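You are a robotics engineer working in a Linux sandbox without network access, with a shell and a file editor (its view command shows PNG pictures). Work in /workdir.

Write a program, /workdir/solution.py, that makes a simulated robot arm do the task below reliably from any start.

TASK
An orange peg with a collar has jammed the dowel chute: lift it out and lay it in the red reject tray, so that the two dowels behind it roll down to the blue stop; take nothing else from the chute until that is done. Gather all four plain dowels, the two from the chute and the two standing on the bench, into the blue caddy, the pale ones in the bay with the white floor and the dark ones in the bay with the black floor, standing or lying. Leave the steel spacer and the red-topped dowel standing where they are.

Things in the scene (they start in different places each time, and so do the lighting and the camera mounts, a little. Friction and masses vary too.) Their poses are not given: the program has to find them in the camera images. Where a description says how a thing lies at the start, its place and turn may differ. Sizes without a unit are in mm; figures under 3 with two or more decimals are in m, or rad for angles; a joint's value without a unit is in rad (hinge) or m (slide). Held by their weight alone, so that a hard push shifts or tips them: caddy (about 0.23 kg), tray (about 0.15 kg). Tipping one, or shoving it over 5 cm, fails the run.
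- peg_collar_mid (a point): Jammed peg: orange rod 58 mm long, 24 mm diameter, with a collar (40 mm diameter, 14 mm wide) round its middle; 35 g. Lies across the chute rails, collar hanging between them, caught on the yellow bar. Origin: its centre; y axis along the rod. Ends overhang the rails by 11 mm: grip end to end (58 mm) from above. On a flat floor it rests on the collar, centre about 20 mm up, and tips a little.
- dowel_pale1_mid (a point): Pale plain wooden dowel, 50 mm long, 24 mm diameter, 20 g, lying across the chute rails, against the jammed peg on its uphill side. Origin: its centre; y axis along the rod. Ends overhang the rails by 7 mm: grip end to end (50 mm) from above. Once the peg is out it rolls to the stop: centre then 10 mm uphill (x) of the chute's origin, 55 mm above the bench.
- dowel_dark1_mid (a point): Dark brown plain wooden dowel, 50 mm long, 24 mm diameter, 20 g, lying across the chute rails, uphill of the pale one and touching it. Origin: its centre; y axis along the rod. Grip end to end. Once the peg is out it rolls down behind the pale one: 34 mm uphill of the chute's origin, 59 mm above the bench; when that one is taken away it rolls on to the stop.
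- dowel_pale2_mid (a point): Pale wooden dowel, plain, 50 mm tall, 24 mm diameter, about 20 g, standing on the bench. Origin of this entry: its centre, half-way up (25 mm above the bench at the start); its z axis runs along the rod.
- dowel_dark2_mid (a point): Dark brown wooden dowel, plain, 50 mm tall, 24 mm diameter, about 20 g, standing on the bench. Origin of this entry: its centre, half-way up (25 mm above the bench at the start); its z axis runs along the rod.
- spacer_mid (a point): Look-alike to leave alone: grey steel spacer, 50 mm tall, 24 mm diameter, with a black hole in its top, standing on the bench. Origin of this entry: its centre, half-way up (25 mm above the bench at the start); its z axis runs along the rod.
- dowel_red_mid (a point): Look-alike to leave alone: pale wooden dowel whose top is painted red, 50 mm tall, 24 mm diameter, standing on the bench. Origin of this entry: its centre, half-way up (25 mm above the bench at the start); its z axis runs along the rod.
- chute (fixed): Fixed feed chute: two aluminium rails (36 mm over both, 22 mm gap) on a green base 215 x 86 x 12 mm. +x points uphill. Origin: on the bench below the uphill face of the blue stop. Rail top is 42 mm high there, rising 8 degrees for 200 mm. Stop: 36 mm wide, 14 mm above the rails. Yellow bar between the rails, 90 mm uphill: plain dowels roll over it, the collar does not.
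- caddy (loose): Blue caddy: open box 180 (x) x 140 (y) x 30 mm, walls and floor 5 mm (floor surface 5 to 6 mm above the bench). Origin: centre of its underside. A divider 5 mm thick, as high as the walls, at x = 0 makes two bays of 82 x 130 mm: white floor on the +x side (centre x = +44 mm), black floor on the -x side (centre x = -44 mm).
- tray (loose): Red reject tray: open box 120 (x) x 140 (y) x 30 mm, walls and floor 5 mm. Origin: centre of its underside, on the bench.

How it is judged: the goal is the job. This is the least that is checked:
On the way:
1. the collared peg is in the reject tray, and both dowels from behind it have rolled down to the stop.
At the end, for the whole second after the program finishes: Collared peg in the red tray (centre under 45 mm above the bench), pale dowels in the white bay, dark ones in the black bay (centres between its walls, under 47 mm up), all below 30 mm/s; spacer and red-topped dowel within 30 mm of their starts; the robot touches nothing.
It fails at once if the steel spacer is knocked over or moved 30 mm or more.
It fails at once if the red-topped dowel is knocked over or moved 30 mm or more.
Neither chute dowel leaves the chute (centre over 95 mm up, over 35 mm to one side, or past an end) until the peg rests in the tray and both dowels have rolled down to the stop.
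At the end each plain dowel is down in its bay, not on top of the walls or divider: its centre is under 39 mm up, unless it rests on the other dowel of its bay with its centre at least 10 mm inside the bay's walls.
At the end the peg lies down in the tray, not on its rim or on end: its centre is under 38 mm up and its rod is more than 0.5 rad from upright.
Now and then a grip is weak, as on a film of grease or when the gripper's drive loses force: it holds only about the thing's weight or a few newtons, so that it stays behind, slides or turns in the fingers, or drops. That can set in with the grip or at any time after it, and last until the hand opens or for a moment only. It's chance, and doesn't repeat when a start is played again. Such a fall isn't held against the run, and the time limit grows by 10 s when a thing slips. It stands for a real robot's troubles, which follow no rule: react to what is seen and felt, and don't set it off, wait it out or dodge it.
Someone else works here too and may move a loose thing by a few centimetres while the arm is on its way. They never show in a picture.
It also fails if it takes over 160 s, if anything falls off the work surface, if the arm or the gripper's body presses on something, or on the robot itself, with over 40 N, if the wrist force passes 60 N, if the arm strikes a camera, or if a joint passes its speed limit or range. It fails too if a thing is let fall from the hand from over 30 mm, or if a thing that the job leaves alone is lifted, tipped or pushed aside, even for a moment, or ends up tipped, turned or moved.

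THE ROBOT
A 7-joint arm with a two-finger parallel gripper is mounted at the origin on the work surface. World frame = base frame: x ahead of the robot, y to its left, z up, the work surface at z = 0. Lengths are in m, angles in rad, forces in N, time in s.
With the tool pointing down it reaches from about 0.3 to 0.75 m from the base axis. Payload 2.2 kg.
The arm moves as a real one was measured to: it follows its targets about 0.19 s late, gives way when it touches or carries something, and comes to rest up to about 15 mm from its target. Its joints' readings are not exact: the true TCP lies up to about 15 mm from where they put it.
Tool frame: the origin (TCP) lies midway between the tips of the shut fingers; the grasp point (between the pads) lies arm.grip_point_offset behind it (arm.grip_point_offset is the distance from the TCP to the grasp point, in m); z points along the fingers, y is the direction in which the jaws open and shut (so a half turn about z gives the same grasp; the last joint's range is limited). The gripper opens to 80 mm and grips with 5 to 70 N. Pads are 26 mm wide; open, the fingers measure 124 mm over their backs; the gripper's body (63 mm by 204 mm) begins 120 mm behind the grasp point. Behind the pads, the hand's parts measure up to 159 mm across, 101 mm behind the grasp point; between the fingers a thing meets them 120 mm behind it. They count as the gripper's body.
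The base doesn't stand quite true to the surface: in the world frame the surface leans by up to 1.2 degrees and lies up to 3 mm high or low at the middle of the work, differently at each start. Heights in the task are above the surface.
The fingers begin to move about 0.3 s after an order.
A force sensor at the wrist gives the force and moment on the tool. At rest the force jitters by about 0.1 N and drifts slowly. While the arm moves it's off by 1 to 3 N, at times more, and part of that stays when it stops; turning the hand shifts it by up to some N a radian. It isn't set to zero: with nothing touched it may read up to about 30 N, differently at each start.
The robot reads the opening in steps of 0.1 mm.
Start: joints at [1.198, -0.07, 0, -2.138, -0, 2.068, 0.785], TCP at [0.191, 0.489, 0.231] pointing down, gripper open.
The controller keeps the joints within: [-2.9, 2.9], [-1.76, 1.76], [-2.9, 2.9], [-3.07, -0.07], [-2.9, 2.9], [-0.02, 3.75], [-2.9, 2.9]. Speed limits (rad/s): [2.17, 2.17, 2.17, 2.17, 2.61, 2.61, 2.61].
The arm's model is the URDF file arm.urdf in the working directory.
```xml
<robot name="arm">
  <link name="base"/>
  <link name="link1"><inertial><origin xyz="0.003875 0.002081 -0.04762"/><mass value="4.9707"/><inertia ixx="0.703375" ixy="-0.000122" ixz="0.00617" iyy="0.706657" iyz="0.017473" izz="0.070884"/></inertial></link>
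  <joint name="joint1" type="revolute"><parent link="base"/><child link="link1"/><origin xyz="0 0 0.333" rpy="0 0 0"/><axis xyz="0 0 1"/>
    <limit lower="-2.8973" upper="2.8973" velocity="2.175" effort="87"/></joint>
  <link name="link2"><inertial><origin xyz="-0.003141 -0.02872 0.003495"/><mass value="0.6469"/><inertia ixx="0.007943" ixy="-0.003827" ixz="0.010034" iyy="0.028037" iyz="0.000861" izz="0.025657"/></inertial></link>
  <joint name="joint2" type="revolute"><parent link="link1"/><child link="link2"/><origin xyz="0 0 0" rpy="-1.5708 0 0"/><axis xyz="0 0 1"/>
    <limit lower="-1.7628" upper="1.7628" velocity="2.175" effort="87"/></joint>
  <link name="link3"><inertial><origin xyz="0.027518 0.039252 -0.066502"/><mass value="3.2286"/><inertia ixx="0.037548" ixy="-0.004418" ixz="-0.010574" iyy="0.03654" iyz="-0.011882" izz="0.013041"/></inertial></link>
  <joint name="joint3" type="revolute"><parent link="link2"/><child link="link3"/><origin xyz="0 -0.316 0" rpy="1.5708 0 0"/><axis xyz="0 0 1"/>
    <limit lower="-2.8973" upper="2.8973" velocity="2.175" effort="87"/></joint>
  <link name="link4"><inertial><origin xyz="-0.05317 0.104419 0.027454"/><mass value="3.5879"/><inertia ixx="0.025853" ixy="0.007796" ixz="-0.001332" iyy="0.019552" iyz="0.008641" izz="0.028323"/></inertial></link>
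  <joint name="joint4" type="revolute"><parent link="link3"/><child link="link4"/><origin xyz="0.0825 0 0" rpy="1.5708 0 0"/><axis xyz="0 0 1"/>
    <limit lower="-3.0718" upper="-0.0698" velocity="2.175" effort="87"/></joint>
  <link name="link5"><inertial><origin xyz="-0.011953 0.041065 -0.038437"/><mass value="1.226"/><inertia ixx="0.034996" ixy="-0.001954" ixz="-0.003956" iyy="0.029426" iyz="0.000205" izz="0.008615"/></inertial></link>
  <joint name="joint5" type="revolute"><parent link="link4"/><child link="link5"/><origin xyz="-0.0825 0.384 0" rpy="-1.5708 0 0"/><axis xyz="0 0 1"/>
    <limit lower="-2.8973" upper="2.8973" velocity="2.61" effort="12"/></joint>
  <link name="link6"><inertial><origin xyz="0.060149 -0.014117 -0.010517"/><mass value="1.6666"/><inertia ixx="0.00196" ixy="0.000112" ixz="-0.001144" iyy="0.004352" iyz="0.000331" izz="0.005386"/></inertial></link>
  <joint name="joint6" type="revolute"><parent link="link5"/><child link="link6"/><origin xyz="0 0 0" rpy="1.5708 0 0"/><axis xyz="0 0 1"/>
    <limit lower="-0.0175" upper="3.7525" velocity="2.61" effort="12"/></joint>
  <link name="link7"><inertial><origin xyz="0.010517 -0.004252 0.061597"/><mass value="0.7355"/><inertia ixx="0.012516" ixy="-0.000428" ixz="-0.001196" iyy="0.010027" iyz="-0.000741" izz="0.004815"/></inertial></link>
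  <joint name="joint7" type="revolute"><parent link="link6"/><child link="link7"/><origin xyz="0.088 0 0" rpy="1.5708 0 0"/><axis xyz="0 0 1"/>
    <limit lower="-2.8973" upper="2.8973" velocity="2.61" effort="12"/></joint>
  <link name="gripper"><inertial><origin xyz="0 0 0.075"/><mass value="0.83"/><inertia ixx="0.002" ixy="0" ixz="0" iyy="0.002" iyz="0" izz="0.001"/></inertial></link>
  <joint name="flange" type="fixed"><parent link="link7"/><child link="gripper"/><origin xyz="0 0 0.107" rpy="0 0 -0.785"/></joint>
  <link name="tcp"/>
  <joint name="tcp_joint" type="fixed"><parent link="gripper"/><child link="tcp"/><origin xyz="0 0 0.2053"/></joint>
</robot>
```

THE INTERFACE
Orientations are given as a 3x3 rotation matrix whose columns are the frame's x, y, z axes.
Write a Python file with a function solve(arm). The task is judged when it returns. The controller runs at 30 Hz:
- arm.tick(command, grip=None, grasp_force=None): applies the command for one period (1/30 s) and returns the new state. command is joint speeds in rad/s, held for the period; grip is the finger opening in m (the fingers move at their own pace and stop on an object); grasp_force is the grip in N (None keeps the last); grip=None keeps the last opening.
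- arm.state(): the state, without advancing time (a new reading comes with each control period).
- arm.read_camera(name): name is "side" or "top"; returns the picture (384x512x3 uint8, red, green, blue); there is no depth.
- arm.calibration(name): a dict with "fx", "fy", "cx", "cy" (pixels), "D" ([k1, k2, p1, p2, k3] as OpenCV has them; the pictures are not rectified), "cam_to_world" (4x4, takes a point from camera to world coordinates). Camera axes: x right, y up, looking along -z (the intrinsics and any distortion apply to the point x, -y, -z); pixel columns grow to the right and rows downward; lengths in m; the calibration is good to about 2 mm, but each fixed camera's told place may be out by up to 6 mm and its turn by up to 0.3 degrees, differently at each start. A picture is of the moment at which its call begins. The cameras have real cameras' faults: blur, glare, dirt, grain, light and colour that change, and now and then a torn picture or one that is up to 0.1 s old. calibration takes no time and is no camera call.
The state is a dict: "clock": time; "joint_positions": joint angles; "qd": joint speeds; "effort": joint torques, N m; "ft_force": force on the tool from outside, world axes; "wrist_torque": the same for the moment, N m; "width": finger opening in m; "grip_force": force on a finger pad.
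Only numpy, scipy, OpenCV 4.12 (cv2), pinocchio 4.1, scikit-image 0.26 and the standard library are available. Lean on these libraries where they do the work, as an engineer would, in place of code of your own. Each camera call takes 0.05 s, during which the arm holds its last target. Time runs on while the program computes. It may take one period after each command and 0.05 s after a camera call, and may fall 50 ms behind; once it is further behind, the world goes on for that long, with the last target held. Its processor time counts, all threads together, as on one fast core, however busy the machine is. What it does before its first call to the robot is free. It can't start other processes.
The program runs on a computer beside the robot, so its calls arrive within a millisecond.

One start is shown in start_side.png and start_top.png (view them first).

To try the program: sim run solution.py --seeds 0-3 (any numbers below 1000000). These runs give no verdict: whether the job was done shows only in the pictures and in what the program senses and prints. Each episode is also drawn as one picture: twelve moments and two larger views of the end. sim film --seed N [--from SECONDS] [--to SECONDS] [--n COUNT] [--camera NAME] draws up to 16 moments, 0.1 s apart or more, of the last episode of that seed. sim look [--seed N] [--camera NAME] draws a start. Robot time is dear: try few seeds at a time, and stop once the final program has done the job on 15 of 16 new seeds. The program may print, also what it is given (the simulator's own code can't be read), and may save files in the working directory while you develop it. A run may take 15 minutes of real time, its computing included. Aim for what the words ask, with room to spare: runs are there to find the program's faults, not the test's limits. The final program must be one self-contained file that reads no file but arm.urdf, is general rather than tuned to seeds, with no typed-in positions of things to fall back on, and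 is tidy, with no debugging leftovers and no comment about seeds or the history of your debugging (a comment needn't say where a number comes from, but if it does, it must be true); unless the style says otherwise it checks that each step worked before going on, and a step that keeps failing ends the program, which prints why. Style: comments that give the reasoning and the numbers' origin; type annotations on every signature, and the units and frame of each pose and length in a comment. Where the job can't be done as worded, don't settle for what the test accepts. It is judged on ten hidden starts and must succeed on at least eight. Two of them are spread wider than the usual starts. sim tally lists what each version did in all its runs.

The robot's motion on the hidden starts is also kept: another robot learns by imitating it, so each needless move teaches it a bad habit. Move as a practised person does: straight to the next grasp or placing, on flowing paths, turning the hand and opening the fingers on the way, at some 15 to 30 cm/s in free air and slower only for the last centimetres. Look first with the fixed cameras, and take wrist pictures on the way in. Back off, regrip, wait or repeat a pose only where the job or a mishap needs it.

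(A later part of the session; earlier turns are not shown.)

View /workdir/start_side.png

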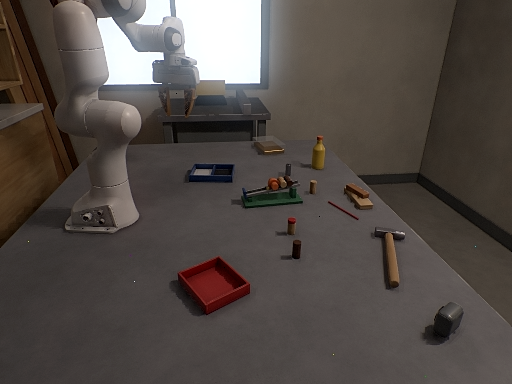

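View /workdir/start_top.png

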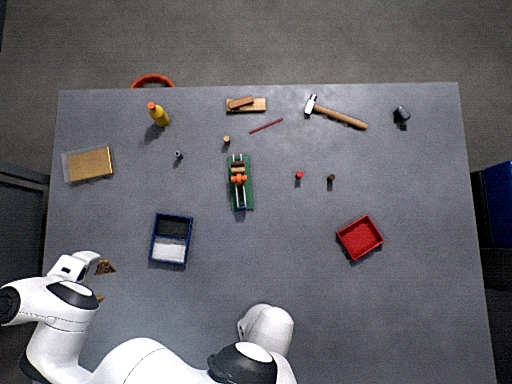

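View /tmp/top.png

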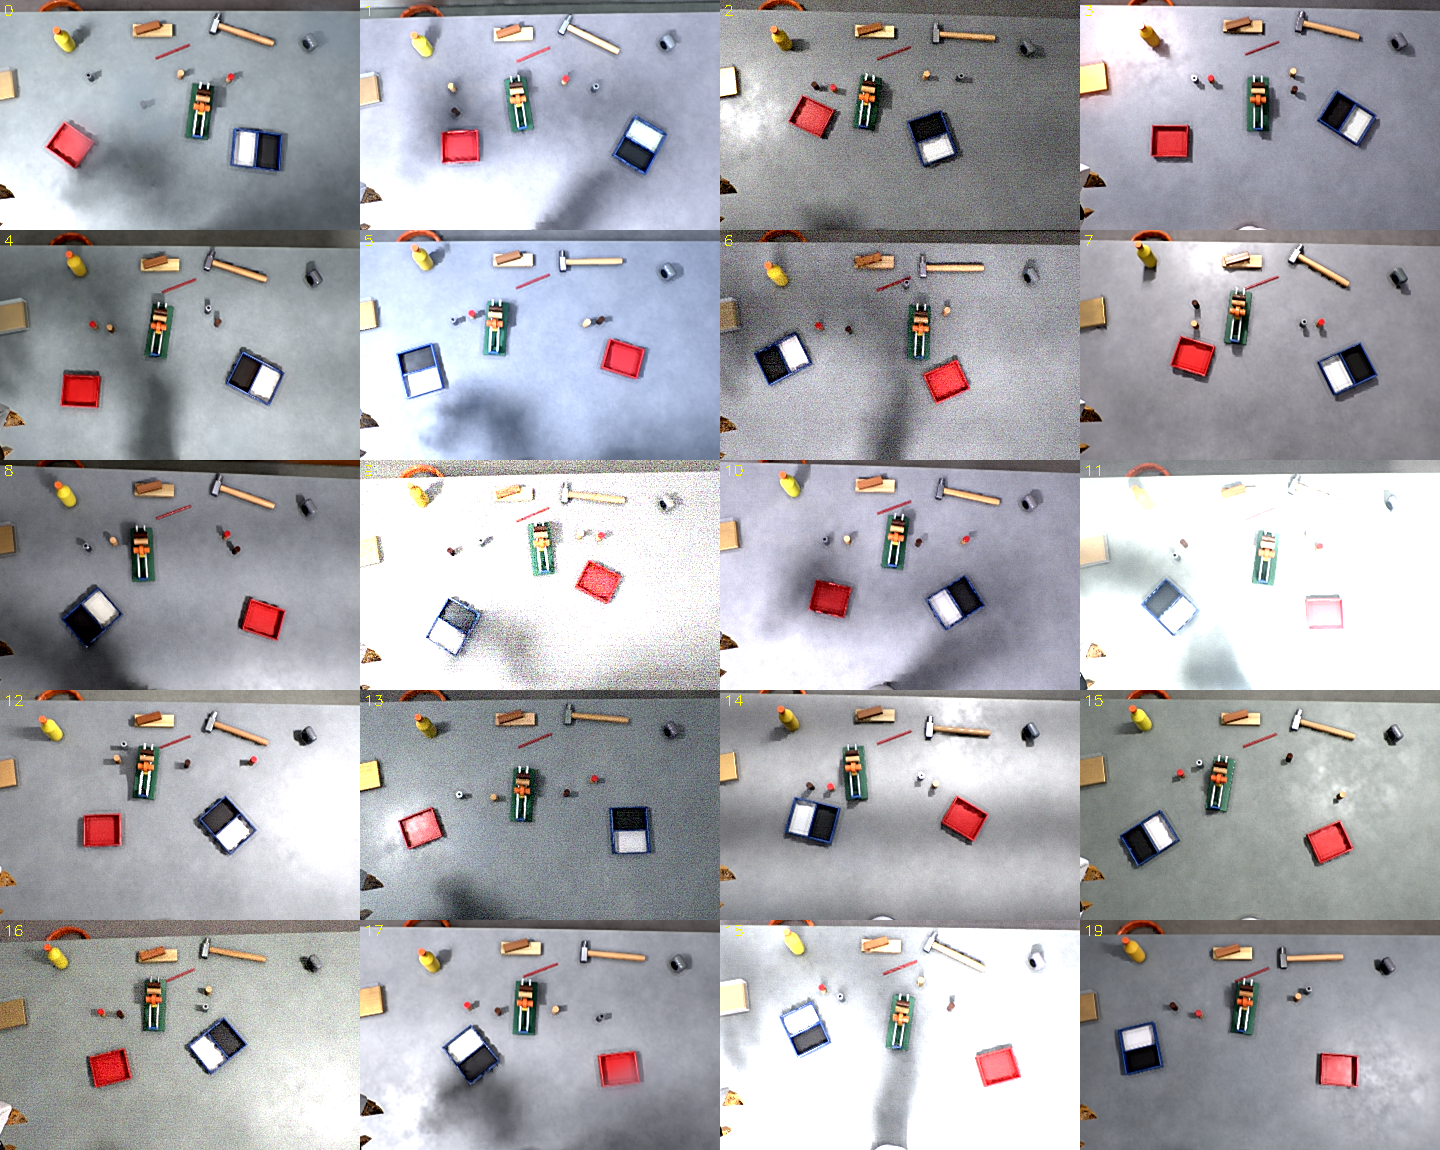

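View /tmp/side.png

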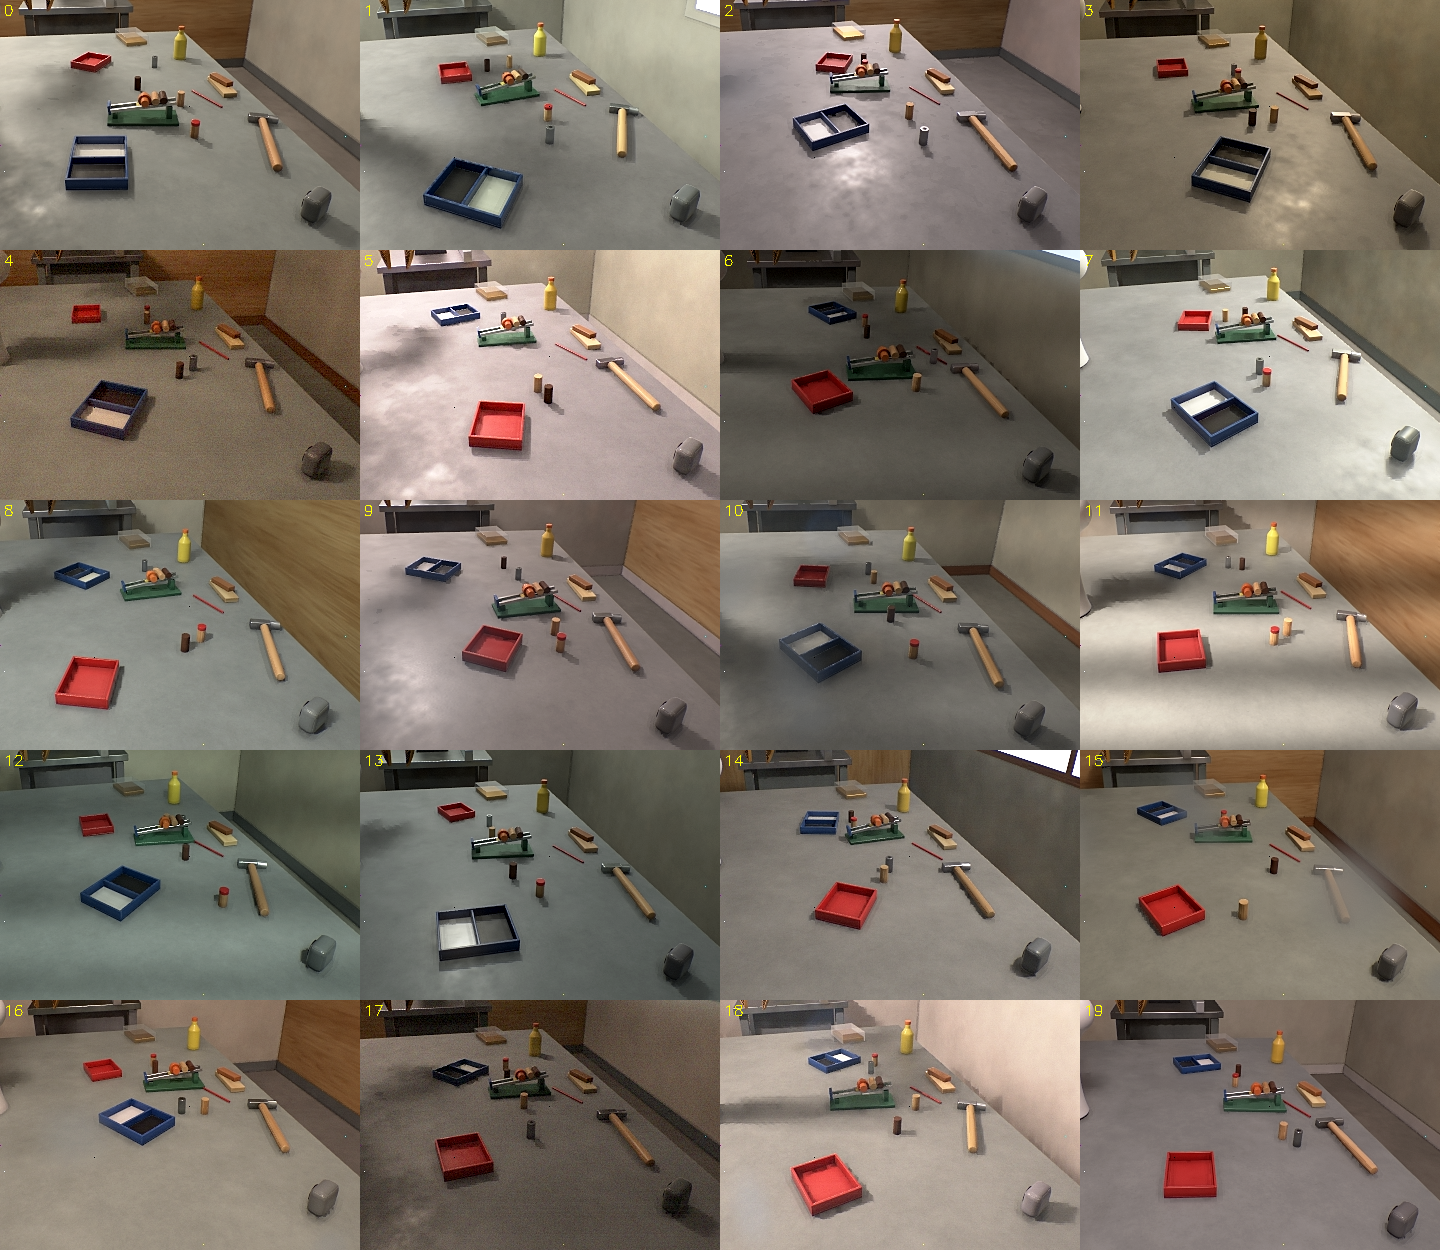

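```bash
cd /workdir; cat > dev/m2.py <<'E'
import pickle,cv2,numpy as np
rows=[]
for s in (0,9,11,18,2):
    d=pickle.load(open(f'data/start_{s}.pkl','rb'))
    t=np.mean(d['img']['top'],0)[125:195,160:345,::-1].astype('u1'); 
    u=np.mean(d['img']['side'],0)[160:260,225:345,::-1].astype('u1')
    print(s,[round(i.mean(),1) for i in d['img']['top']],[round(i.mean(),1) for i in d['img']['side']])
    rows.append(np.hstack([cv2.resize(t,(793,300),interpolation=cv2.INTER_CUBIC),cv2.resize(u,(360,300),interpolation=cv2.INTER_CUBIC)]))
cv2.imwrite('/tmp/a.png',np.vstack(rows))
E
python3 dev/m2.py
```

View /tmp/a.png

```text
0 [np.float64(138.1), np.float64(138.1), np.float64(138.1)] [np.float64(110.6), np.float64(110.6), np.float64(110.6)]
9 [np.float64(207.2), np.float64(207.5), np.float64(207.3)] [np.float64(110.7), np.float64(110.6), np.float64(110.6)]
11 [np.float64(229.3), np.float64(229.4), np.float64(225.9)] [np.float64(140.1), np.float64(141.5), np.float64(142.7)]
18 [np.float64(220.5), np.float64(220.5), np.float64(220.5)] [np.float64(167.8), np.float64(167.8), np.float64(167.8)]
2 [np.float64(111.4), np.float64(110.8), np.float64(111.4)] [np.float64(105.9), np.float64(105.9), np.float64(106.0)]
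```

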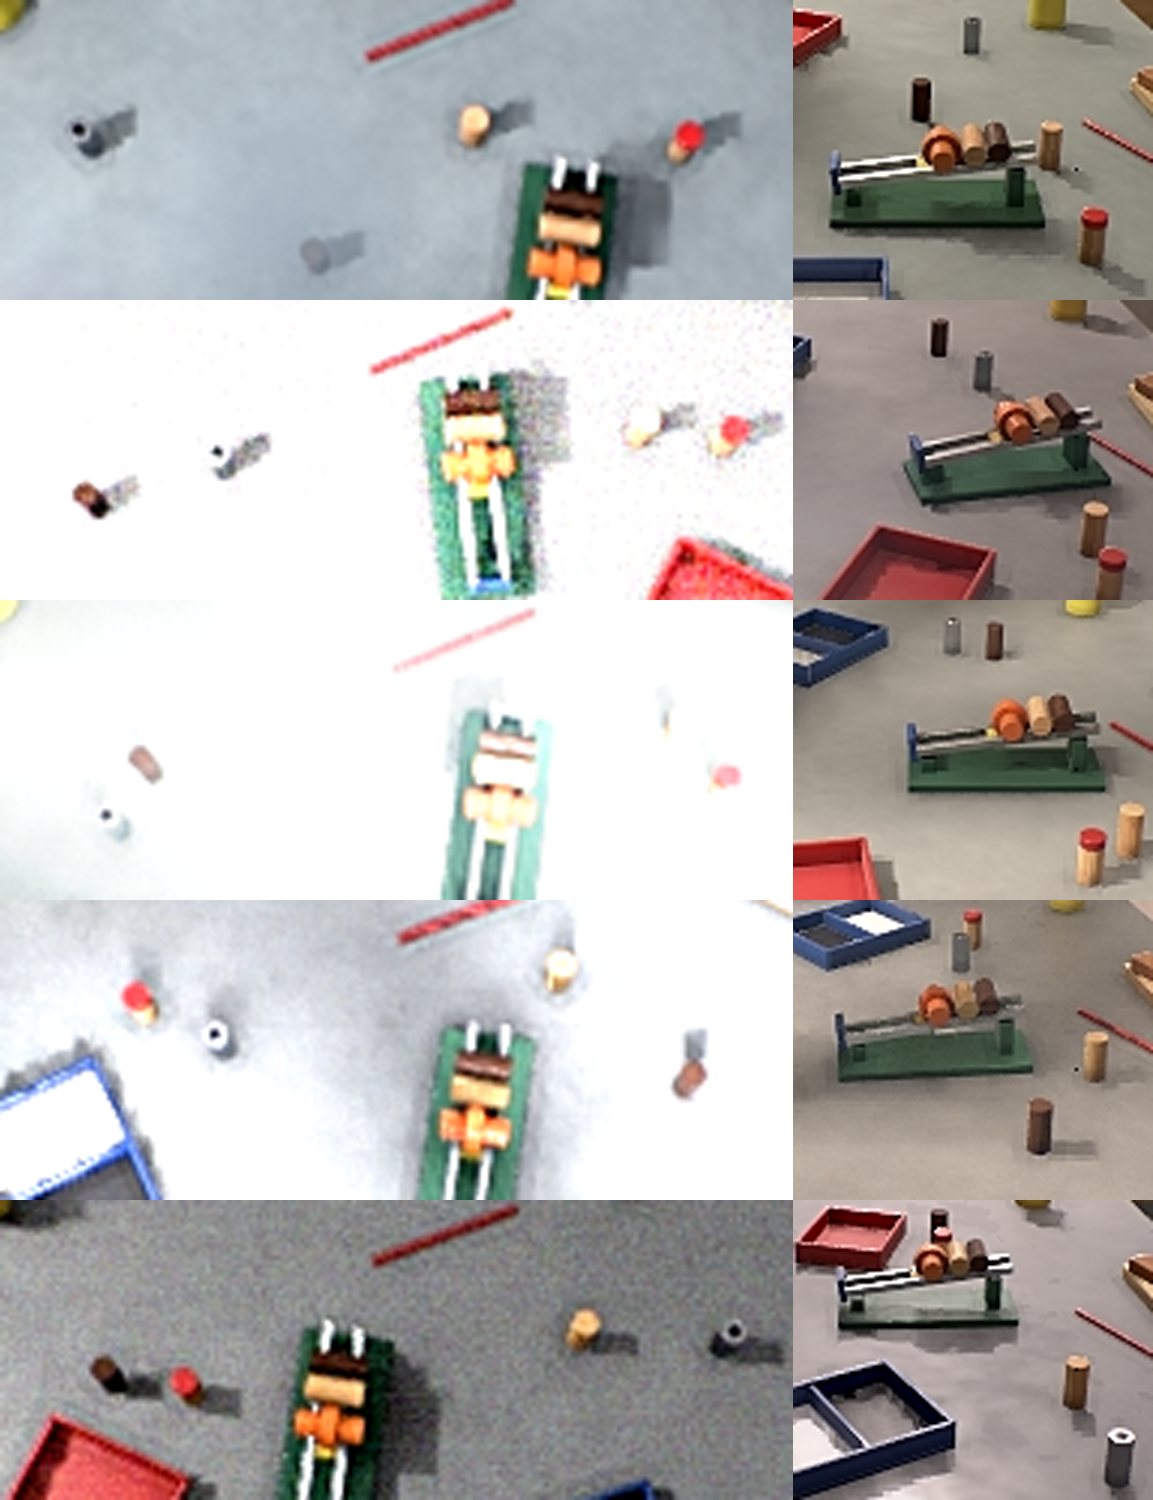

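```bash
cd /workdir; cat > dev/mot.py <<'E'
import numpy as np, pickle, pinocchio as pin
m=pin.buildModelFromUrdf('arm.urdf'); D=m.createData(); F=m.getFrameId('tcp')
def fk(q):
    pin.framesForwardKinematics(m,D,q); return D.oMf[F].translation.copy(),D.oMf[F].rotation.copy()
def Rz(a): return np.array([[np.cos(a),np.sin(a),0],[np.sin(a),-np.cos(a),0],[0,0,-1]])
def ik(p,R,q):
    q=q.copy()
    for i in range(4):
        a,b=fk(q); e=np.r_[p-a,pin.log3(R@b.T)]
        J=pin.computeFrameJacobian(m,D,q,F,pin.LOCAL_WORLD_ALIGNED); J=np.vstack([J,np.eye(7)[2]])
        q+=np.linalg.solve(J,np.r_[e,-q[2]])
    return q
def solve(arm):
    L={'cal':{n:arm.calibration(n) for n in('side','top')},'log':[],'pics':[]}
    s=arm.state(); qt=np.array(s['joint_positions']); p,R=fk(qt); yaw=np.arctan2(R[1,0],R[0,0]); print(p,R)
    def pic(tag):
        for n in('side','top'):
            s=arm.state(); L['pics'].append((tag,n,s,arm.read_camera(n)))
    pic('start')
    W=[(0.55,0.05,0.16,0,.08),(0.62,-0.15,0.13,0,.08),(0.62,-0.15,0.13,0.9,.05),(0.38,0.0,0.07,0,.024),(0.38,0.0,0.07,1.57,.08),(0.45,0.25,0.12,0.3,.0),(0.62,0.2,0.13,-0.5,.08)]
    for k,(x,y,z,a,g) in enumerate(W):
        p1=np.array([x,y,z]); T=max(np.linalg.norm(p1-p)/0.22,abs(a-yaw)/1.0); n=int(T*30)
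        for i in range(1,n+31):
            u=min(i/n,1); u=u**3*(10-15*u+6*u*u)
            q=ik(p+(p1-p)*u,Rz(yaw+(a-yaw)*u),qt)
            s=arm.tick((q-qt)*30,grip=g); qt=q; L['log'].append((k,qt,s))
            if i==n//2: pic('mid')
        p,yaw=p1,a; pic('rest')
    pickle.dump(L,open('/workdir/data/last.pkl','wb'))
E
sim run dev/mot.py --seeds 1; mv data/last.pkl data/mot_1.pkl
cat > dev/an.py <<'E'
import sys;sys.path.insert(0,'dev')
from mot import *
import cv2
np.set_printoptions(precision=1,suppress=True,linewidth=200)
L=pickle.load(open('data/mot_1.pkl','rb'))
for i,(k,qt,s) in enumerate(L['log']):
    if i%6==0: print(k,'%.2f'%s['clock'],fk(qt)[0]*1e3,(fk(s['joint_positions'])[0]-fk(qt)[0])*1e3,(s['joint_positions']-qt)*1e3,s['ft_force'],'%.1f'%(s['width']*1e3))
def proj(c,P):
    T=np.linalg.inv(c['cam_to_world']); X=(P@T[:3,:3].T+T[:3,3])*[1,-1,-1]
    return cv2.projectPoints(X,np.zeros(3),np.zeros(3),np.array([[c['fx'],0,c['cx']],[0,c['fy'],c['cy']],[0,0,1]]),np.array(c['D']))[0][:,0]
out={'side':[],'top':[]}
for tag,n,s,im in L['pics']:
    if tag=='mid':continue
    p,R=fk(s['joint_positions']); uv=proj(L['cal'][n],np.array([p-R[:,2]*.06,p+R[:,1]*s['width']/2,p-R[:,1]*s['width']/2]))
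    c=np.round(uv[0]).astype(int)-40; cr=cv2.resize(im[c[1]:c[1]+80,c[0]:c[0]+80,::-1],None,fx=5,fy=5,interpolation=cv2.INTER_CUBIC)
    for u in uv[1:]: cv2.circle(cr,tuple(((u-c+.5)*5).astype(int)),2,(0,255,0),-1)
    out[n].append(cr)
a=out['side']+out['top']
cv2.imwrite('/tmp/a.png',np.vstack([np.hstack(a[i:i+4]) for i in range(0,16,4)]))
E
python3 dev/an.py
```

View /tmp/a.png

```text
seed 1: ran (19.17 s)
  peaks (forces smoothed over 0.04 s; joint_speed as a share of its limit): {'wrist_N': 2.86, 'joint_speed': 0.82}
  printed:
    [0.19105671 0.48854479 0.2304901 ] [[ 3.64218251e-01  9.31313515e-01 -4.50256071e-04]
     [ 9.31312829e-01 -3.64218530e-01 -1.12979450e-03]
     [-1.21618449e-03 -7.83747894e-06 -9.99999260e-01]]
seed 1 drawn, picture: /workdir/pics/film_23_1.png
1 run
0 0.13 [191.1 488.5 230.5] [-0.  0.  0.] [ 0.   1.   0.   1.5  0.  -1.7 -0. ] [ 1.2 -8.5 -3.9] 80.4
0 0.33 [193.4 485.7 230. ] [-2.3  2.9  0.5] [ 6.2  5.9 -0.   8.4  0.  -3.7 -1.7] [ 1.3 -8.7 -3.9] 80.4
0 0.53 [204.3 472.4 227.9] [-12.   14.2   1.1] [ 31.8  27.9  -0.   36.1   0.  -12.5  -8.6] [ 0.1 -7.6 -3.2] 80.0
0 0.73 [227.  444.6 223.4] [-22.6  29.8   0.4] [ 66.7  64.7  -1.5  77.8   0.  -29.4 -15.3] [ 0.2 -7.2 -5.2] 80.0
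0 0.93 [261.8 402.1 216.6] [-31.5  43.4   2. ] [105.   86.   -5.  105.7   0.  -47.5 -18.1] [-0.1 -7.5 -4.3] 80.0
0 1.13 [306.6 347.4 207.8] [-38.3  54.1   5. ] [142.5  78.2  -9.1 102.9   0.  -54.2 -15.6] [-0.  -7.5 -4. ] 80.0
0 1.33 [357.4 285.3 197.8] [-42.8  59.    7. ] [168.5  42.7 -12.6  69.8   0.  -55.  -10.6] [ 2.  -8.2 -2.9] 80.0
0 1.63 [409.5 221.7 187.6] [-36.3  44.    5.5] [135.8  -9.4 -14.4  11.3   0.  -45.3  -9. ] [-0.  -6.9 -4.6] 80.0
0 1.83 [457.9 162.6 178.1] [-49.2  54.8  10.7] [160.9 -72.2 -14.4 -45.4   0.  -39.2 -12.9] [ 0.8 -7.3 -1.7] 80.0
0 2.03 [498.1 113.5 170.2] [-46.2  40.9   9.6] [ 118.7 -103.9  -14.4  -90.5    0.   -19.9  -29.8] [ 1.2 -8.3 -3.9] 80.0
0 2.23 [527.   78.1 164.5] [-37.2  26.5   6.8] [ 77.4 -93.9 -14.4 -93.1   0.   -8.  -40. ] [ 3.1 -8.6 -4.4] 80.0
0 2.43 [543.6  57.8 161.3] [-25.8  14.    3.1] [ 46.3 -63.5 -14.4 -69.3   0.   -4.  -34. ] [ 0.7 -9.7 -3.9] 80.0
0 2.63 [549.5  50.6 160.1] [-14.3   3.4  -0.3] [ 23.4 -30.8 -14.4 -38.3   0.   -2.5 -23.4] [ 1.3 -8.6 -3.6] 80.0
0 2.83 [550.  50. 160.] [-7.4 -1.3 -1.9] [ 13.5 -11.5 -14.4 -18.2   0.   -2.4 -15. ] [ 1.1 -8.2 -4. ] 80.0
0 3.03 [550.  50. 160.] [-6.1 -1.2 -1.7] [ 13.4  -9.  -14.3 -14.4   0.   -2.4 -11.3] [ 0.9 -8.  -3.7] 80.0
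0 3.23 [550.  50. 160.] [-5.9 -1.2 -1.5] [ 13.4  -9.  -14.3 -14.1   0.   -2.4 -10.7] [ 0.8 -8.2 -3.8] 80.0
0 3.43 [550.  50. 160.] [-5.9 -1.2 -1.5] [ 13.4  -9.  -14.3 -14.1   0.   -2.4 -10.6] [ 0.5 -8.1 -3.7] 80.0
0 3.63 [550.  50. 160.] [-5.9 -1.2 -1.5] [ 13.4  -9.  -14.3 -14.1   0.   -2.4 -10.6] [ 0.7 -8.1 -3.7] 80.0
1 3.93 [550.2  49.4 159.9] [-6.1 -0.6 -1.4] [ 14.5  -9.5 -14.3 -14.6   0.   -2.5  -9.5] [ 0.5 -8.1 -3.7] 80.0
1 4.13 [559.3  23.5 156. ] [-14.9  24.2   2.5] [ 60.  -34.6 -14.3 -36.7   0.   -5.3  38.2] [ 0.7 -7.3 -3.9] 80.0
1 4.33 [582.7 -43.5 146. ] [-30.8  66.9  10.9] [ 131.5  -97.7  -14.3 -100.5    0.    -3.9  123.3] [-0.1 -6.7 -2.9] 80.0
1 4.63 [ 607.6 -114.6  135.3] [-30.9  55.5   9.9] [  99.2 -115.   -14.3 -136.1    0.    14.1  102.1] [ 2.1 -7.5 -3.9] 80.0
1 4.83 [ 619.3 -148.1  130.3] [-20.9  33.5   7.1] [  60.6  -90.   -14.3 -115.5    0.    29.7   62.9] [ 1.3 -8.9 -3.3] 80.0
1 5.03 [ 620. -150.  130.] [-7.3 -2.1 -2. ] [  9.1 -24.2 -14.3 -44.8   0.   30.7  15. ] [  1.  -10.2  -3.6] 80.0
1 5.23 [ 620. -150.  130.] [-1.9 -2.9 -4.6] [  5.7  -6.3 -10.3 -25.3   0.   30.4  10.9] [ 1.3 -7.4 -3.9] 80.0
1 5.43 [ 620. -150.  130.] [-0.2 -0.4 -3.2] [  5.7  -6.3  -6.  -21.7   0.   28.2  10.9] [ 1.1 -8.4 -3.6] 80.0
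1 5.63 [ 620. -150.  130.] [-0.2 -0.4 -3. ] [  5.7  -6.3  -6.  -21.3   0.   27.8  10.9] [ 1.  -8.3 -3.6] 80.0
1 5.83 [ 620. -150.  130.] [-0.2 -0.4 -3. ] [  5.7  -6.3  -6.  -21.3   0.   27.7  10.9] [ 0.7 -8.5 -3.5] 80.0
2 6.13 [ 620. -150.  130.] [-0.2 -0.4 -3. ] [  5.7  -6.3  -6.  -21.3   0.   27.7  21.3] [ 0.8 -8.3 -3.5] 80.0
2 6.33 [ 620. -150.  130.] [-0.2 -0.4 -3. ] [  5.7  -6.3  -6.  -21.3   0.   27.7 170.5] [ 0.3 -8.1 -4.2] 80.0
2 6.63 [ 620. -150.  130.] [-0.2 -0.4 -3. ] [  5.7  -6.3  -6.  -21.3   0.   27.6 219.6] [ 1.4 -8.6 -3.7] 54.4
2 6.83 [ 620. -150.  130.] [-0.2 -0.3 -3. ] [  5.7  -6.3  -6.  -21.2   0.   27.7 273.7] [ 0.7 -7.9 -5.2] 50.0
2 7.03 [ 620. -150.  130.] [-0.1 -0.3 -3. ] [  5.7  -6.3  -6.  -21.1   0.   27.6 107.5] [ 1.5 -8.5 -4.1] 50.0
2 7.23 [ 620. -150.  130.] [-0.1 -0.4 -3. ] [  5.7  -6.3  -6.  -21.1   0.   27.6  31. ] [ 1.1 -8.8 -4.1] 50.0
2 7.43 [ 620. -150.  130.] [-0.1 -0.3 -3. ] [  5.7  -6.3  -6.  -21.1   0.   27.6  17.7] [ 1.1 -8.5 -3.5] 50.0
2 7.63 [ 620. -150.  130.] [-0.1 -0.4 -3. ] [  5.7  -6.3  -6.  -21.1   0.   27.6  15.4] [ 0.9 -8.4 -3.7] 50.0
2 7.83 [ 620. -150.  130.] [-0.1 -0.4 -3. ] [  5.7  -6.3  -6.  -21.1   0.   27.7  15. ] [ 0.9 -8.7 -3.7] 50.0
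2 8.03 [ 620. -150.  130.] [-0.1 -0.3 -3. ] [  5.7  -6.3  -6.  -21.1   0.   27.6  14.9] [ 1.  -8.8 -3.7] 50.0
3 8.33 [ 613.2 -145.7  128.3] [ 6.7 -4.6 -1.2] [  1.7  13.4  -6.   13.6   0.   12.6 -14.8] [ 1.  -8.6 -3.6] 50.0
3 8.53 [ 578.4 -124.   119.6] [ 36.9 -23.7   3.9] [ -20.   105.2   -4.3  167.2    0.   -58.3 -141.3] [ 1.8 -9.  -3.3] 43.8
3 8.73 [517.2 -85.8 104.3] [ 68.3 -41.7   5.4] [ -49.1  201.6   -0.8  308.8    0.  -126.9 -263.6] [ 3.3 -9.8 -4.4] 25.8
3 9.03 [449.9 -43.7  87.5] [ 62.6 -31.3   5.6] [ -51.4  179.6    2.7  259.4    0.  -110.1 -262.5] [ 2.  -9.  -3.8] 24.0
3 9.23 [400.2 -12.6  75.1] [ 58.  -30.8   5.1] [ -65.8  170.7    2.9  230.5    0.   -93.9 -253.1] [ 1.8 -8.7 -3.2] 24.0
3 9.43 [381.   -0.6  70.2] [ 24.3 -10.3  -2. ] [ -29.6   99.2    4.6  113.7    0.   -52.  -122.2] [-0.1 -7.2 -3.7] 24.0
3 9.63 [380.  -0.  70.] [ 0.9  0.3 -3.7] [ -3.2  33.5   4.6  31.5   0.  -28.3 -28. ] [-0.2 -8.  -3.9] 24.0
3 9.83 [380.   0.  70.] [-1.7  0.3 -2.1] [ -3.   16.9   4.6  17.7   0.  -24.6 -12.1] [ 0.7 -8.2 -3.4] 24.0
3 10.03 [380.   0.  70.] [-1.4  0.3 -2. ] [ -3.   16.9   4.6  17.7   0.  -23.6  -9.5] [ 0.7 -8.5 -3.9] 24.0
3 10.23 [380.  -0.  70.] [-1.4  0.3 -2. ] [ -3.   16.9   4.6  17.7   0.  -23.6  -9.1] [ 0.6 -8.5 -3.7] 24.0
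3 10.43 [380.   0.  70.] [-1.4  0.3 -2. ] [ -3.   16.9   4.6  17.7   0.  -23.6  -9. ] [ 0.8 -8.5 -3.6] 24.0
4 10.73 [380.   0.  70.] [-1.4  0.3 -2. ] [ -3.   16.9   4.6  17.7   0.  -23.6  -5.3] [ 0.7 -8.5 -3.8] 24.0
4 10.93 [380.  -0.  70.] [-1.4  0.3 -2. ] [ -3.   16.9   4.6  17.7   0.  -23.6  70.9] [ 0.6 -8.6 -3.8] 24.0
4 11.13 [380.   0.  70.] [-1.4  0.3 -2. ] [ -3.   16.9   4.6  17.7   0.  -23.5 206. ] [ 1.  -8.3 -4.1] 39.7
4 11.33 [380.   0.  70.] [-1.3  0.3 -1.9] [ -3.   16.9   4.6  17.7   0.  -23.1 320.5] [ 1.1 -7.4 -3.5] 59.6
4 11.63 [380.  -0.  70.] [-0.9  0.3 -1.8] [ -3.   16.9   4.6  17.7   0.  -22.2 294.7] [ 0.6 -8.6 -3.9] 79.8
4 11.83 [380.   0.  70.] [-0.9  0.3 -1.8] [ -3.   16.9   4.6  17.7   0.  -21.9 316.1] [ 1.4 -8.8 -2.8] 80.0
4 12.03 [380.   0.  70.] [-0.8  0.3 -1.8] [ -3.   16.9   4.6  17.7   0.  -21.8 217.1] [ 2.1 -8.7 -3.7] 80.0
4 12.23 [380.  -0.  70.] [-0.8  0.3 -1.8] [ -3.   16.9   4.6  17.7   0.  -21.8  92.8] [ 1.  -7.6 -3.5] 80.0
4 12.43 [380.   0.  70.] [-0.8  0.3 -1.8] [ -3.   16.9   4.6  17.7   0.  -21.8  30.2] [ 1.4 -8.7 -3.5] 80.0
4 12.63 [380.   0.  70.] [-0.8  0.3 -1.8] [ -3.   16.9   4.6  17.7   0.  -21.8  18.3] [ 1.3 -8.1 -3.1] 80.0
4 12.83 [380.  -0.  70.] [-0.8  0.3 -1.8] [ -3.   16.9   4.6  17.7   0.  -21.8  16.2] [ 1.2 -8.1 -3.4] 80.0
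4 13.03 [380.   0.  70.] [-0.8  0.3 -1.8] [ -3.   16.9   4.6  17.7   0.  -21.8  15.9] [ 1.4 -8.  -3.3] 80.0
4 13.23 [380.   0.  70.] [-0.8  0.3 -1.8] [ -3.   16.9   4.6  17.7   0.  -21.8  15.8] [ 1.2 -8.1 -3.3] 80.0
5 13.53 [380.7   2.5  70.5] [-1.5 -2.1 -2.3] [ -9.5  16.2   4.6  15.3   0.  -20.   -3.2] [ 1.3 -8.1 -3.2] 80.0
5 13.73 [388.3  29.5  75.9] [ -9.1 -27.2  -7.7] [ -73.7    6.2    4.6  -14.4    0.    -0.3 -189. ] [ 1.3 -9.  -4. ] 78.9
5 13.93 [404.8  88.6  87.7] [-17.9 -60.6 -14.1] [-147.1  -34.8    4.6  -84.6    0.    43.9 -414.3] [ 0.9 -9.6 -4.2] 61.0
5 14.23 [425.2 161.4 102.3] [-13.8 -43.2  -5.8] [ -89.1  -78.7    6.8 -116.4    0.    63.3 -360.1] [ 0.7 -7.3 -1.7] 31.0
5 14.43 [441.7 220.5 114.1] [-18.4 -56.5  -8. ] [ -99.9 -109.2    6.8 -163.9    0.    80.  -387.9] [ 0.8 -8.4 -4.3] 11.0
5 14.63 [449.3 247.5 119.5] [-11.3 -27.8  -1.7] [ -45.3  -76.1    6.8 -108.1    0.    58.  -204.5] [ 1.5 -6.8 -3.3] 0.4
5 14.83 [450. 250. 120.] [-4.3 -1.4 -0.5] [ -5.2 -24.1   6.8 -37.9   0.   33.4 -48.5] [ 1.4 -7.  -3.7] 0.4
5 15.03 [450. 250. 120.] [-1.5  1.  -2.8] [ -3.1  -6.5   6.1 -20.6   0.   27.8 -16.3] [ 1.2 -8.9 -3.8] 0.4
5 15.23 [450. 250. 120.] [-1.5  0.9 -2.8] [ -3.1  -5.9   6.  -19.6   0.   26.5 -11.1] [ 0.8 -8.7 -3.6] 0.4
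5 15.43 [450. 250. 120.] [-1.4  0.9 -2.7] [ -3.1  -5.9   6.  -19.4   0.   26.2 -10.2] [ 1.  -8.8 -3.6] 0.4
5 15.63 [450. 250. 120.] [-1.4  0.9 -2.8] [ -3.1  -5.9   6.  -19.4   0.   26.2 -10.1] [ 0.9 -8.8 -4. ] 0.4
6 15.93 [450.9 249.7 120.1] [-2.3  1.2 -2.8] [ -1.9  -7.5   6.  -21.7   0.   26.8 -12.9] [ 0.8 -8.8 -3.9] 0.4
6 16.13 [485.7 239.5 122.1] [-34.8  10.7  -3.8] [  44.9  -71.8    3.7 -109.9    0.    51.9 -110.5] [-0.9 -8.5 -4.6] 0.4
6 16.43 [561.1 217.3 126.5] [-50.   12.3   3.3] [  56.3 -133.4   -3.5 -185.8    0.    76.2 -163.4] [ 2.7 -8.4 -2.7] 22.8
6 16.63 [614.  201.8 129.6] [-55.3  10.4   0.8] [  50.6 -152.3   -4.9 -230.2    0.    97.7 -190. ] [ 0.6 -8.  -4.2] 42.8
6 16.83 [620. 200. 130.] [-14.6  -2.    0.9] [  9.2 -56.8  -4.9 -89.    0.   49.9 -63.6] [ 2.8 -8.2 -4.5] 62.7
6 17.03 [620. 200. 130.] [-1.6 -3.8 -4.4] [  0.  -11.3  -4.7 -32.3   0.   32.1 -24.3] [ 1.3 -8.3 -3.8] 79.0
6 17.23 [620. 200. 130.] [-0.6 -3.3 -3.9] [  0.   -7.4  -4.4 -24.6   0.   26.6 -15.9] [ 0.8 -8.  -3.6] 80.0
6 17.43 [620. 200. 130.] [-0.3 -3.2 -3.2] [  0.   -7.4  -4.4 -22.7   0.   24.9 -14.4] [ 0.8 -8.1 -3.7] 80.0
6 17.63 [620. 200. 130.] [-0.3 -3.2 -3.2] [  0.   -7.4  -4.4 -22.7   0.   24.7 -14.2] [ 0.9 -8.1 -3.9] 80.0
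```

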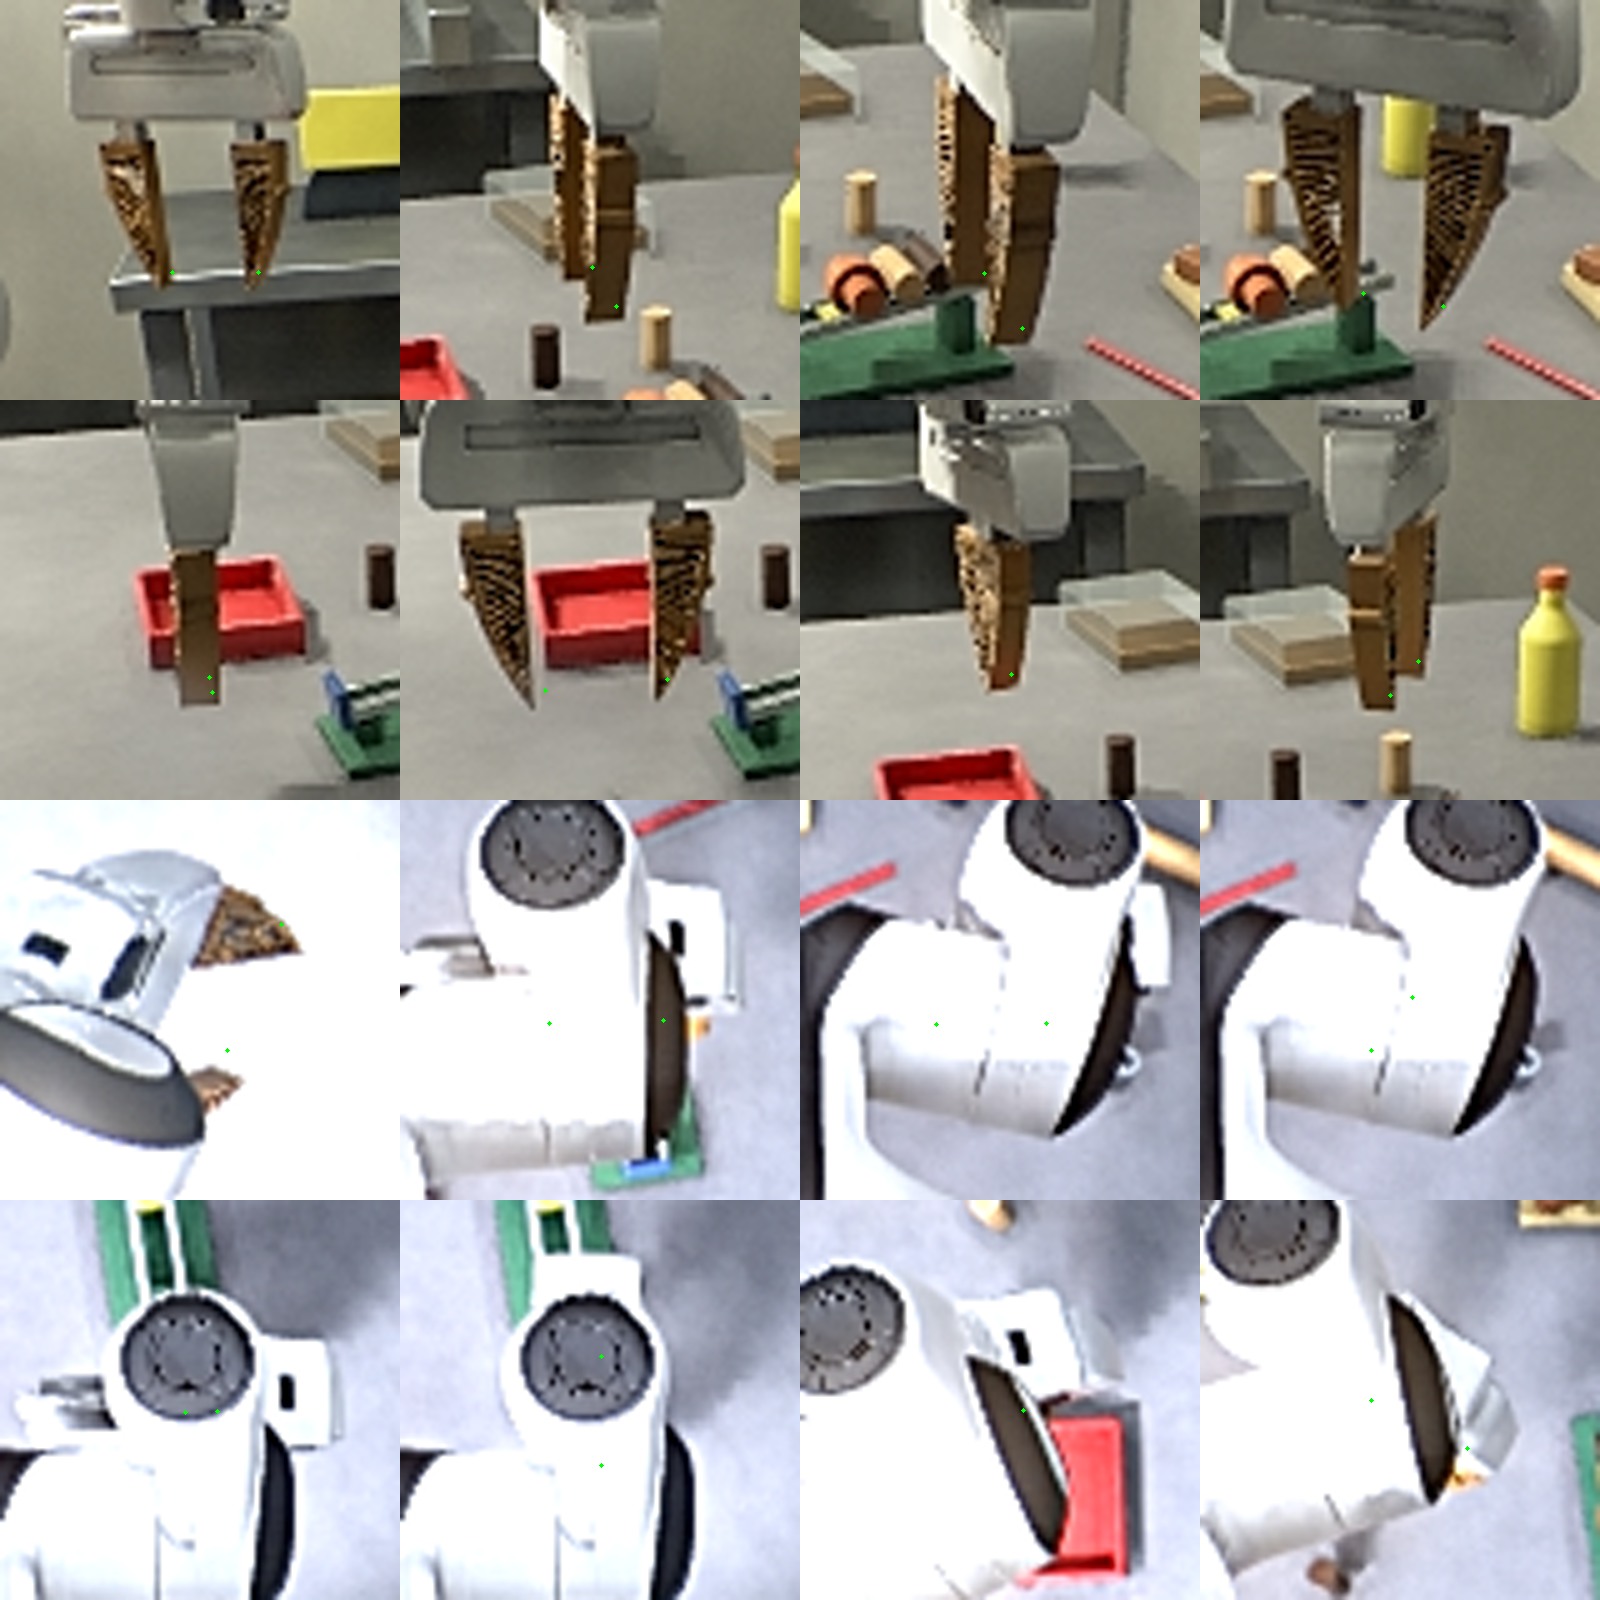

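```bash
cd /workdir; cat > dev/ident.py <<'E'
import sys;sys.path.insert(0,'dev')
from mot import *
np.set_printoptions(precision=2,suppress=True,linewidth=200)
L=pickle.load(open('data/mot_1.pkl','rb'))['log']
t=np.array([s['clock'] for _,_,s in L]);Q=np.array([s['joint_positions'] for _,_,s in L]);V=np.array([s['qd'] for _,_,s in L]);E=np.array([s['effort'] for _,_,s in L]);T=np.array([q for _,q,_ in L])
G=np.array([pin.computeGeneralizedGravity(m,D,q).copy() for q in Q])
for dl in (0,.015,.03,.045,.06,.08):
    Td=np.array([np.interp(t-dl,t,T[:,j]) for j in range(7)]).T
    A=[];b=[]
    for q,v,e,tt,g in zip(Q,V,E,Td,G):
        J=pin.computeFrameJacobian(m,D,q,m.getFrameId('gripper'),pin.LOCAL_WORLD_ALIGNED);d=tt-q
        A.append(np.c_[np.diag(d),-np.diag(v),J[:3].T@J[:3]@d,J[3:].T@J[3:]@d,-J[:3].T@J[:3]@v,-J[3:].T@J[3:]@v,np.eye(7)]);b.append(e-g)
    A=np.vstack(A);b=np.hstack(b);x=np.linalg.lstsq(A,b,rcond=None)[0];print(dl,np.std(A@x-b),x)
Acc=np.gradient(V,t,axis=0)
R=np.array([e-pin.rnea(m,D,q,v,a) for q,v,a,e in zip(Q,V,Acc,E)])
for j in range(7):
    k=abs(V[:,j])>.02
    if k.sum()>10:
        A=np.c_[np.sign(V[k,j]),V[k,j],Acc[k,j],np.ones(k.sum())];x=np.linalg.lstsq(A,R[k,j],rcond=None)[0];print(j,x,np.std(A@x-R[k,j]))
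print(np.std(np.diff(Q[-8:],axis=0),0)*1e3)
E
python3 dev/ident.py
python3 -c "
import pickle,cv2,numpy as np
o=[]
for s,(x,y) in ((0,(228,180)),(11,(250,175))):
    d=pickle.load(open(f'data/start_{s}.pkl','rb'));o.append(cv2.resize(np.mean(d['img']['side'],0)[y:y+60,x:x+90,::-1].astype('u1'),None,fx=12,fy=12,interpolation=cv2.INTER_CUBIC))
cv2.imwrite('/tmp/a.png',np.vstack(o))"
```

View /tmp/a.png

```text
0 0.32118469900490343 [ 18.7   22.41  70.97  11.76 662.92  26.07   1.38   4.33   4.84   5.6    3.64  -6.74   4.02   0.17 236.53   5.31  30.15   0.89   0.    -0.    -0.01   0.45   0.01   0.11   0.04]
0.015 0.279157165070728 [ 21.87  23.82  68.59  14.23 721.42  26.45   1.89   4.62   5.18   5.59   4.17  -7.28   3.81   0.26 271.34   6.99  32.57   1.13  -0.     0.06  -0.01   0.4    0.01   0.09   0.05]
0.03 0.22602801012770482 [ 25.82  24.86  65.46  17.41 818.97  26.17   2.86   4.92   5.49   5.17   4.79  -7.67   3.46   0.41 314.47   9.61  35.3    1.49  -0.01   0.13  -0.02   0.34   0.01   0.07   0.05]
0.045 0.18547505146645307 [ 30.21  25.42  61.9   20.68 841.23  25.35   4.09   5.18   5.72   5.52   5.36  -7.47   2.99   0.58 364.82  12.83  37.79   1.86  -0.01   0.21  -0.02   0.27   0.01   0.04   0.05]
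0.06 0.16959656922884941 [ 35.46  25.46  57.43  23.83 649.88  24.27   5.24   5.4    5.88   5.3    5.82  -6.28   2.47   0.71 424.8   16.31  40.16   2.18  -0.01   0.3   -0.02   0.19   0.     0.01   0.05]
0.08 0.2352561478423787 [ 43.93  26.6   50.79  24.73 314.2   24.36   2.96   5.58   6.22   3.7    5.76  -4.6    1.93   0.33 510.47  18.46  41.65   2.1   -0.02   0.41  -0.03   0.09  -0.01  -0.02   0.05]
0 [ 0.91  0.23  0.35 -0.27] 0.15847794187829523
1 [ 0.98 -0.01  0.26 -0.54] 0.15415859116194183
2 [ 0.91  1.86  0.49 -0.24] 0.1836840302104737
3 [0.73 0.27 0.15 0.68] 0.13961756064969538
5 [ 0.74 -0.25  0.03  0.16] 0.052675181861370414
6 [0.32 0.03 0.05 0.  ] 0.03981066480265357
[0.   0.   0.   0.   0.   0.01 0.01]
```

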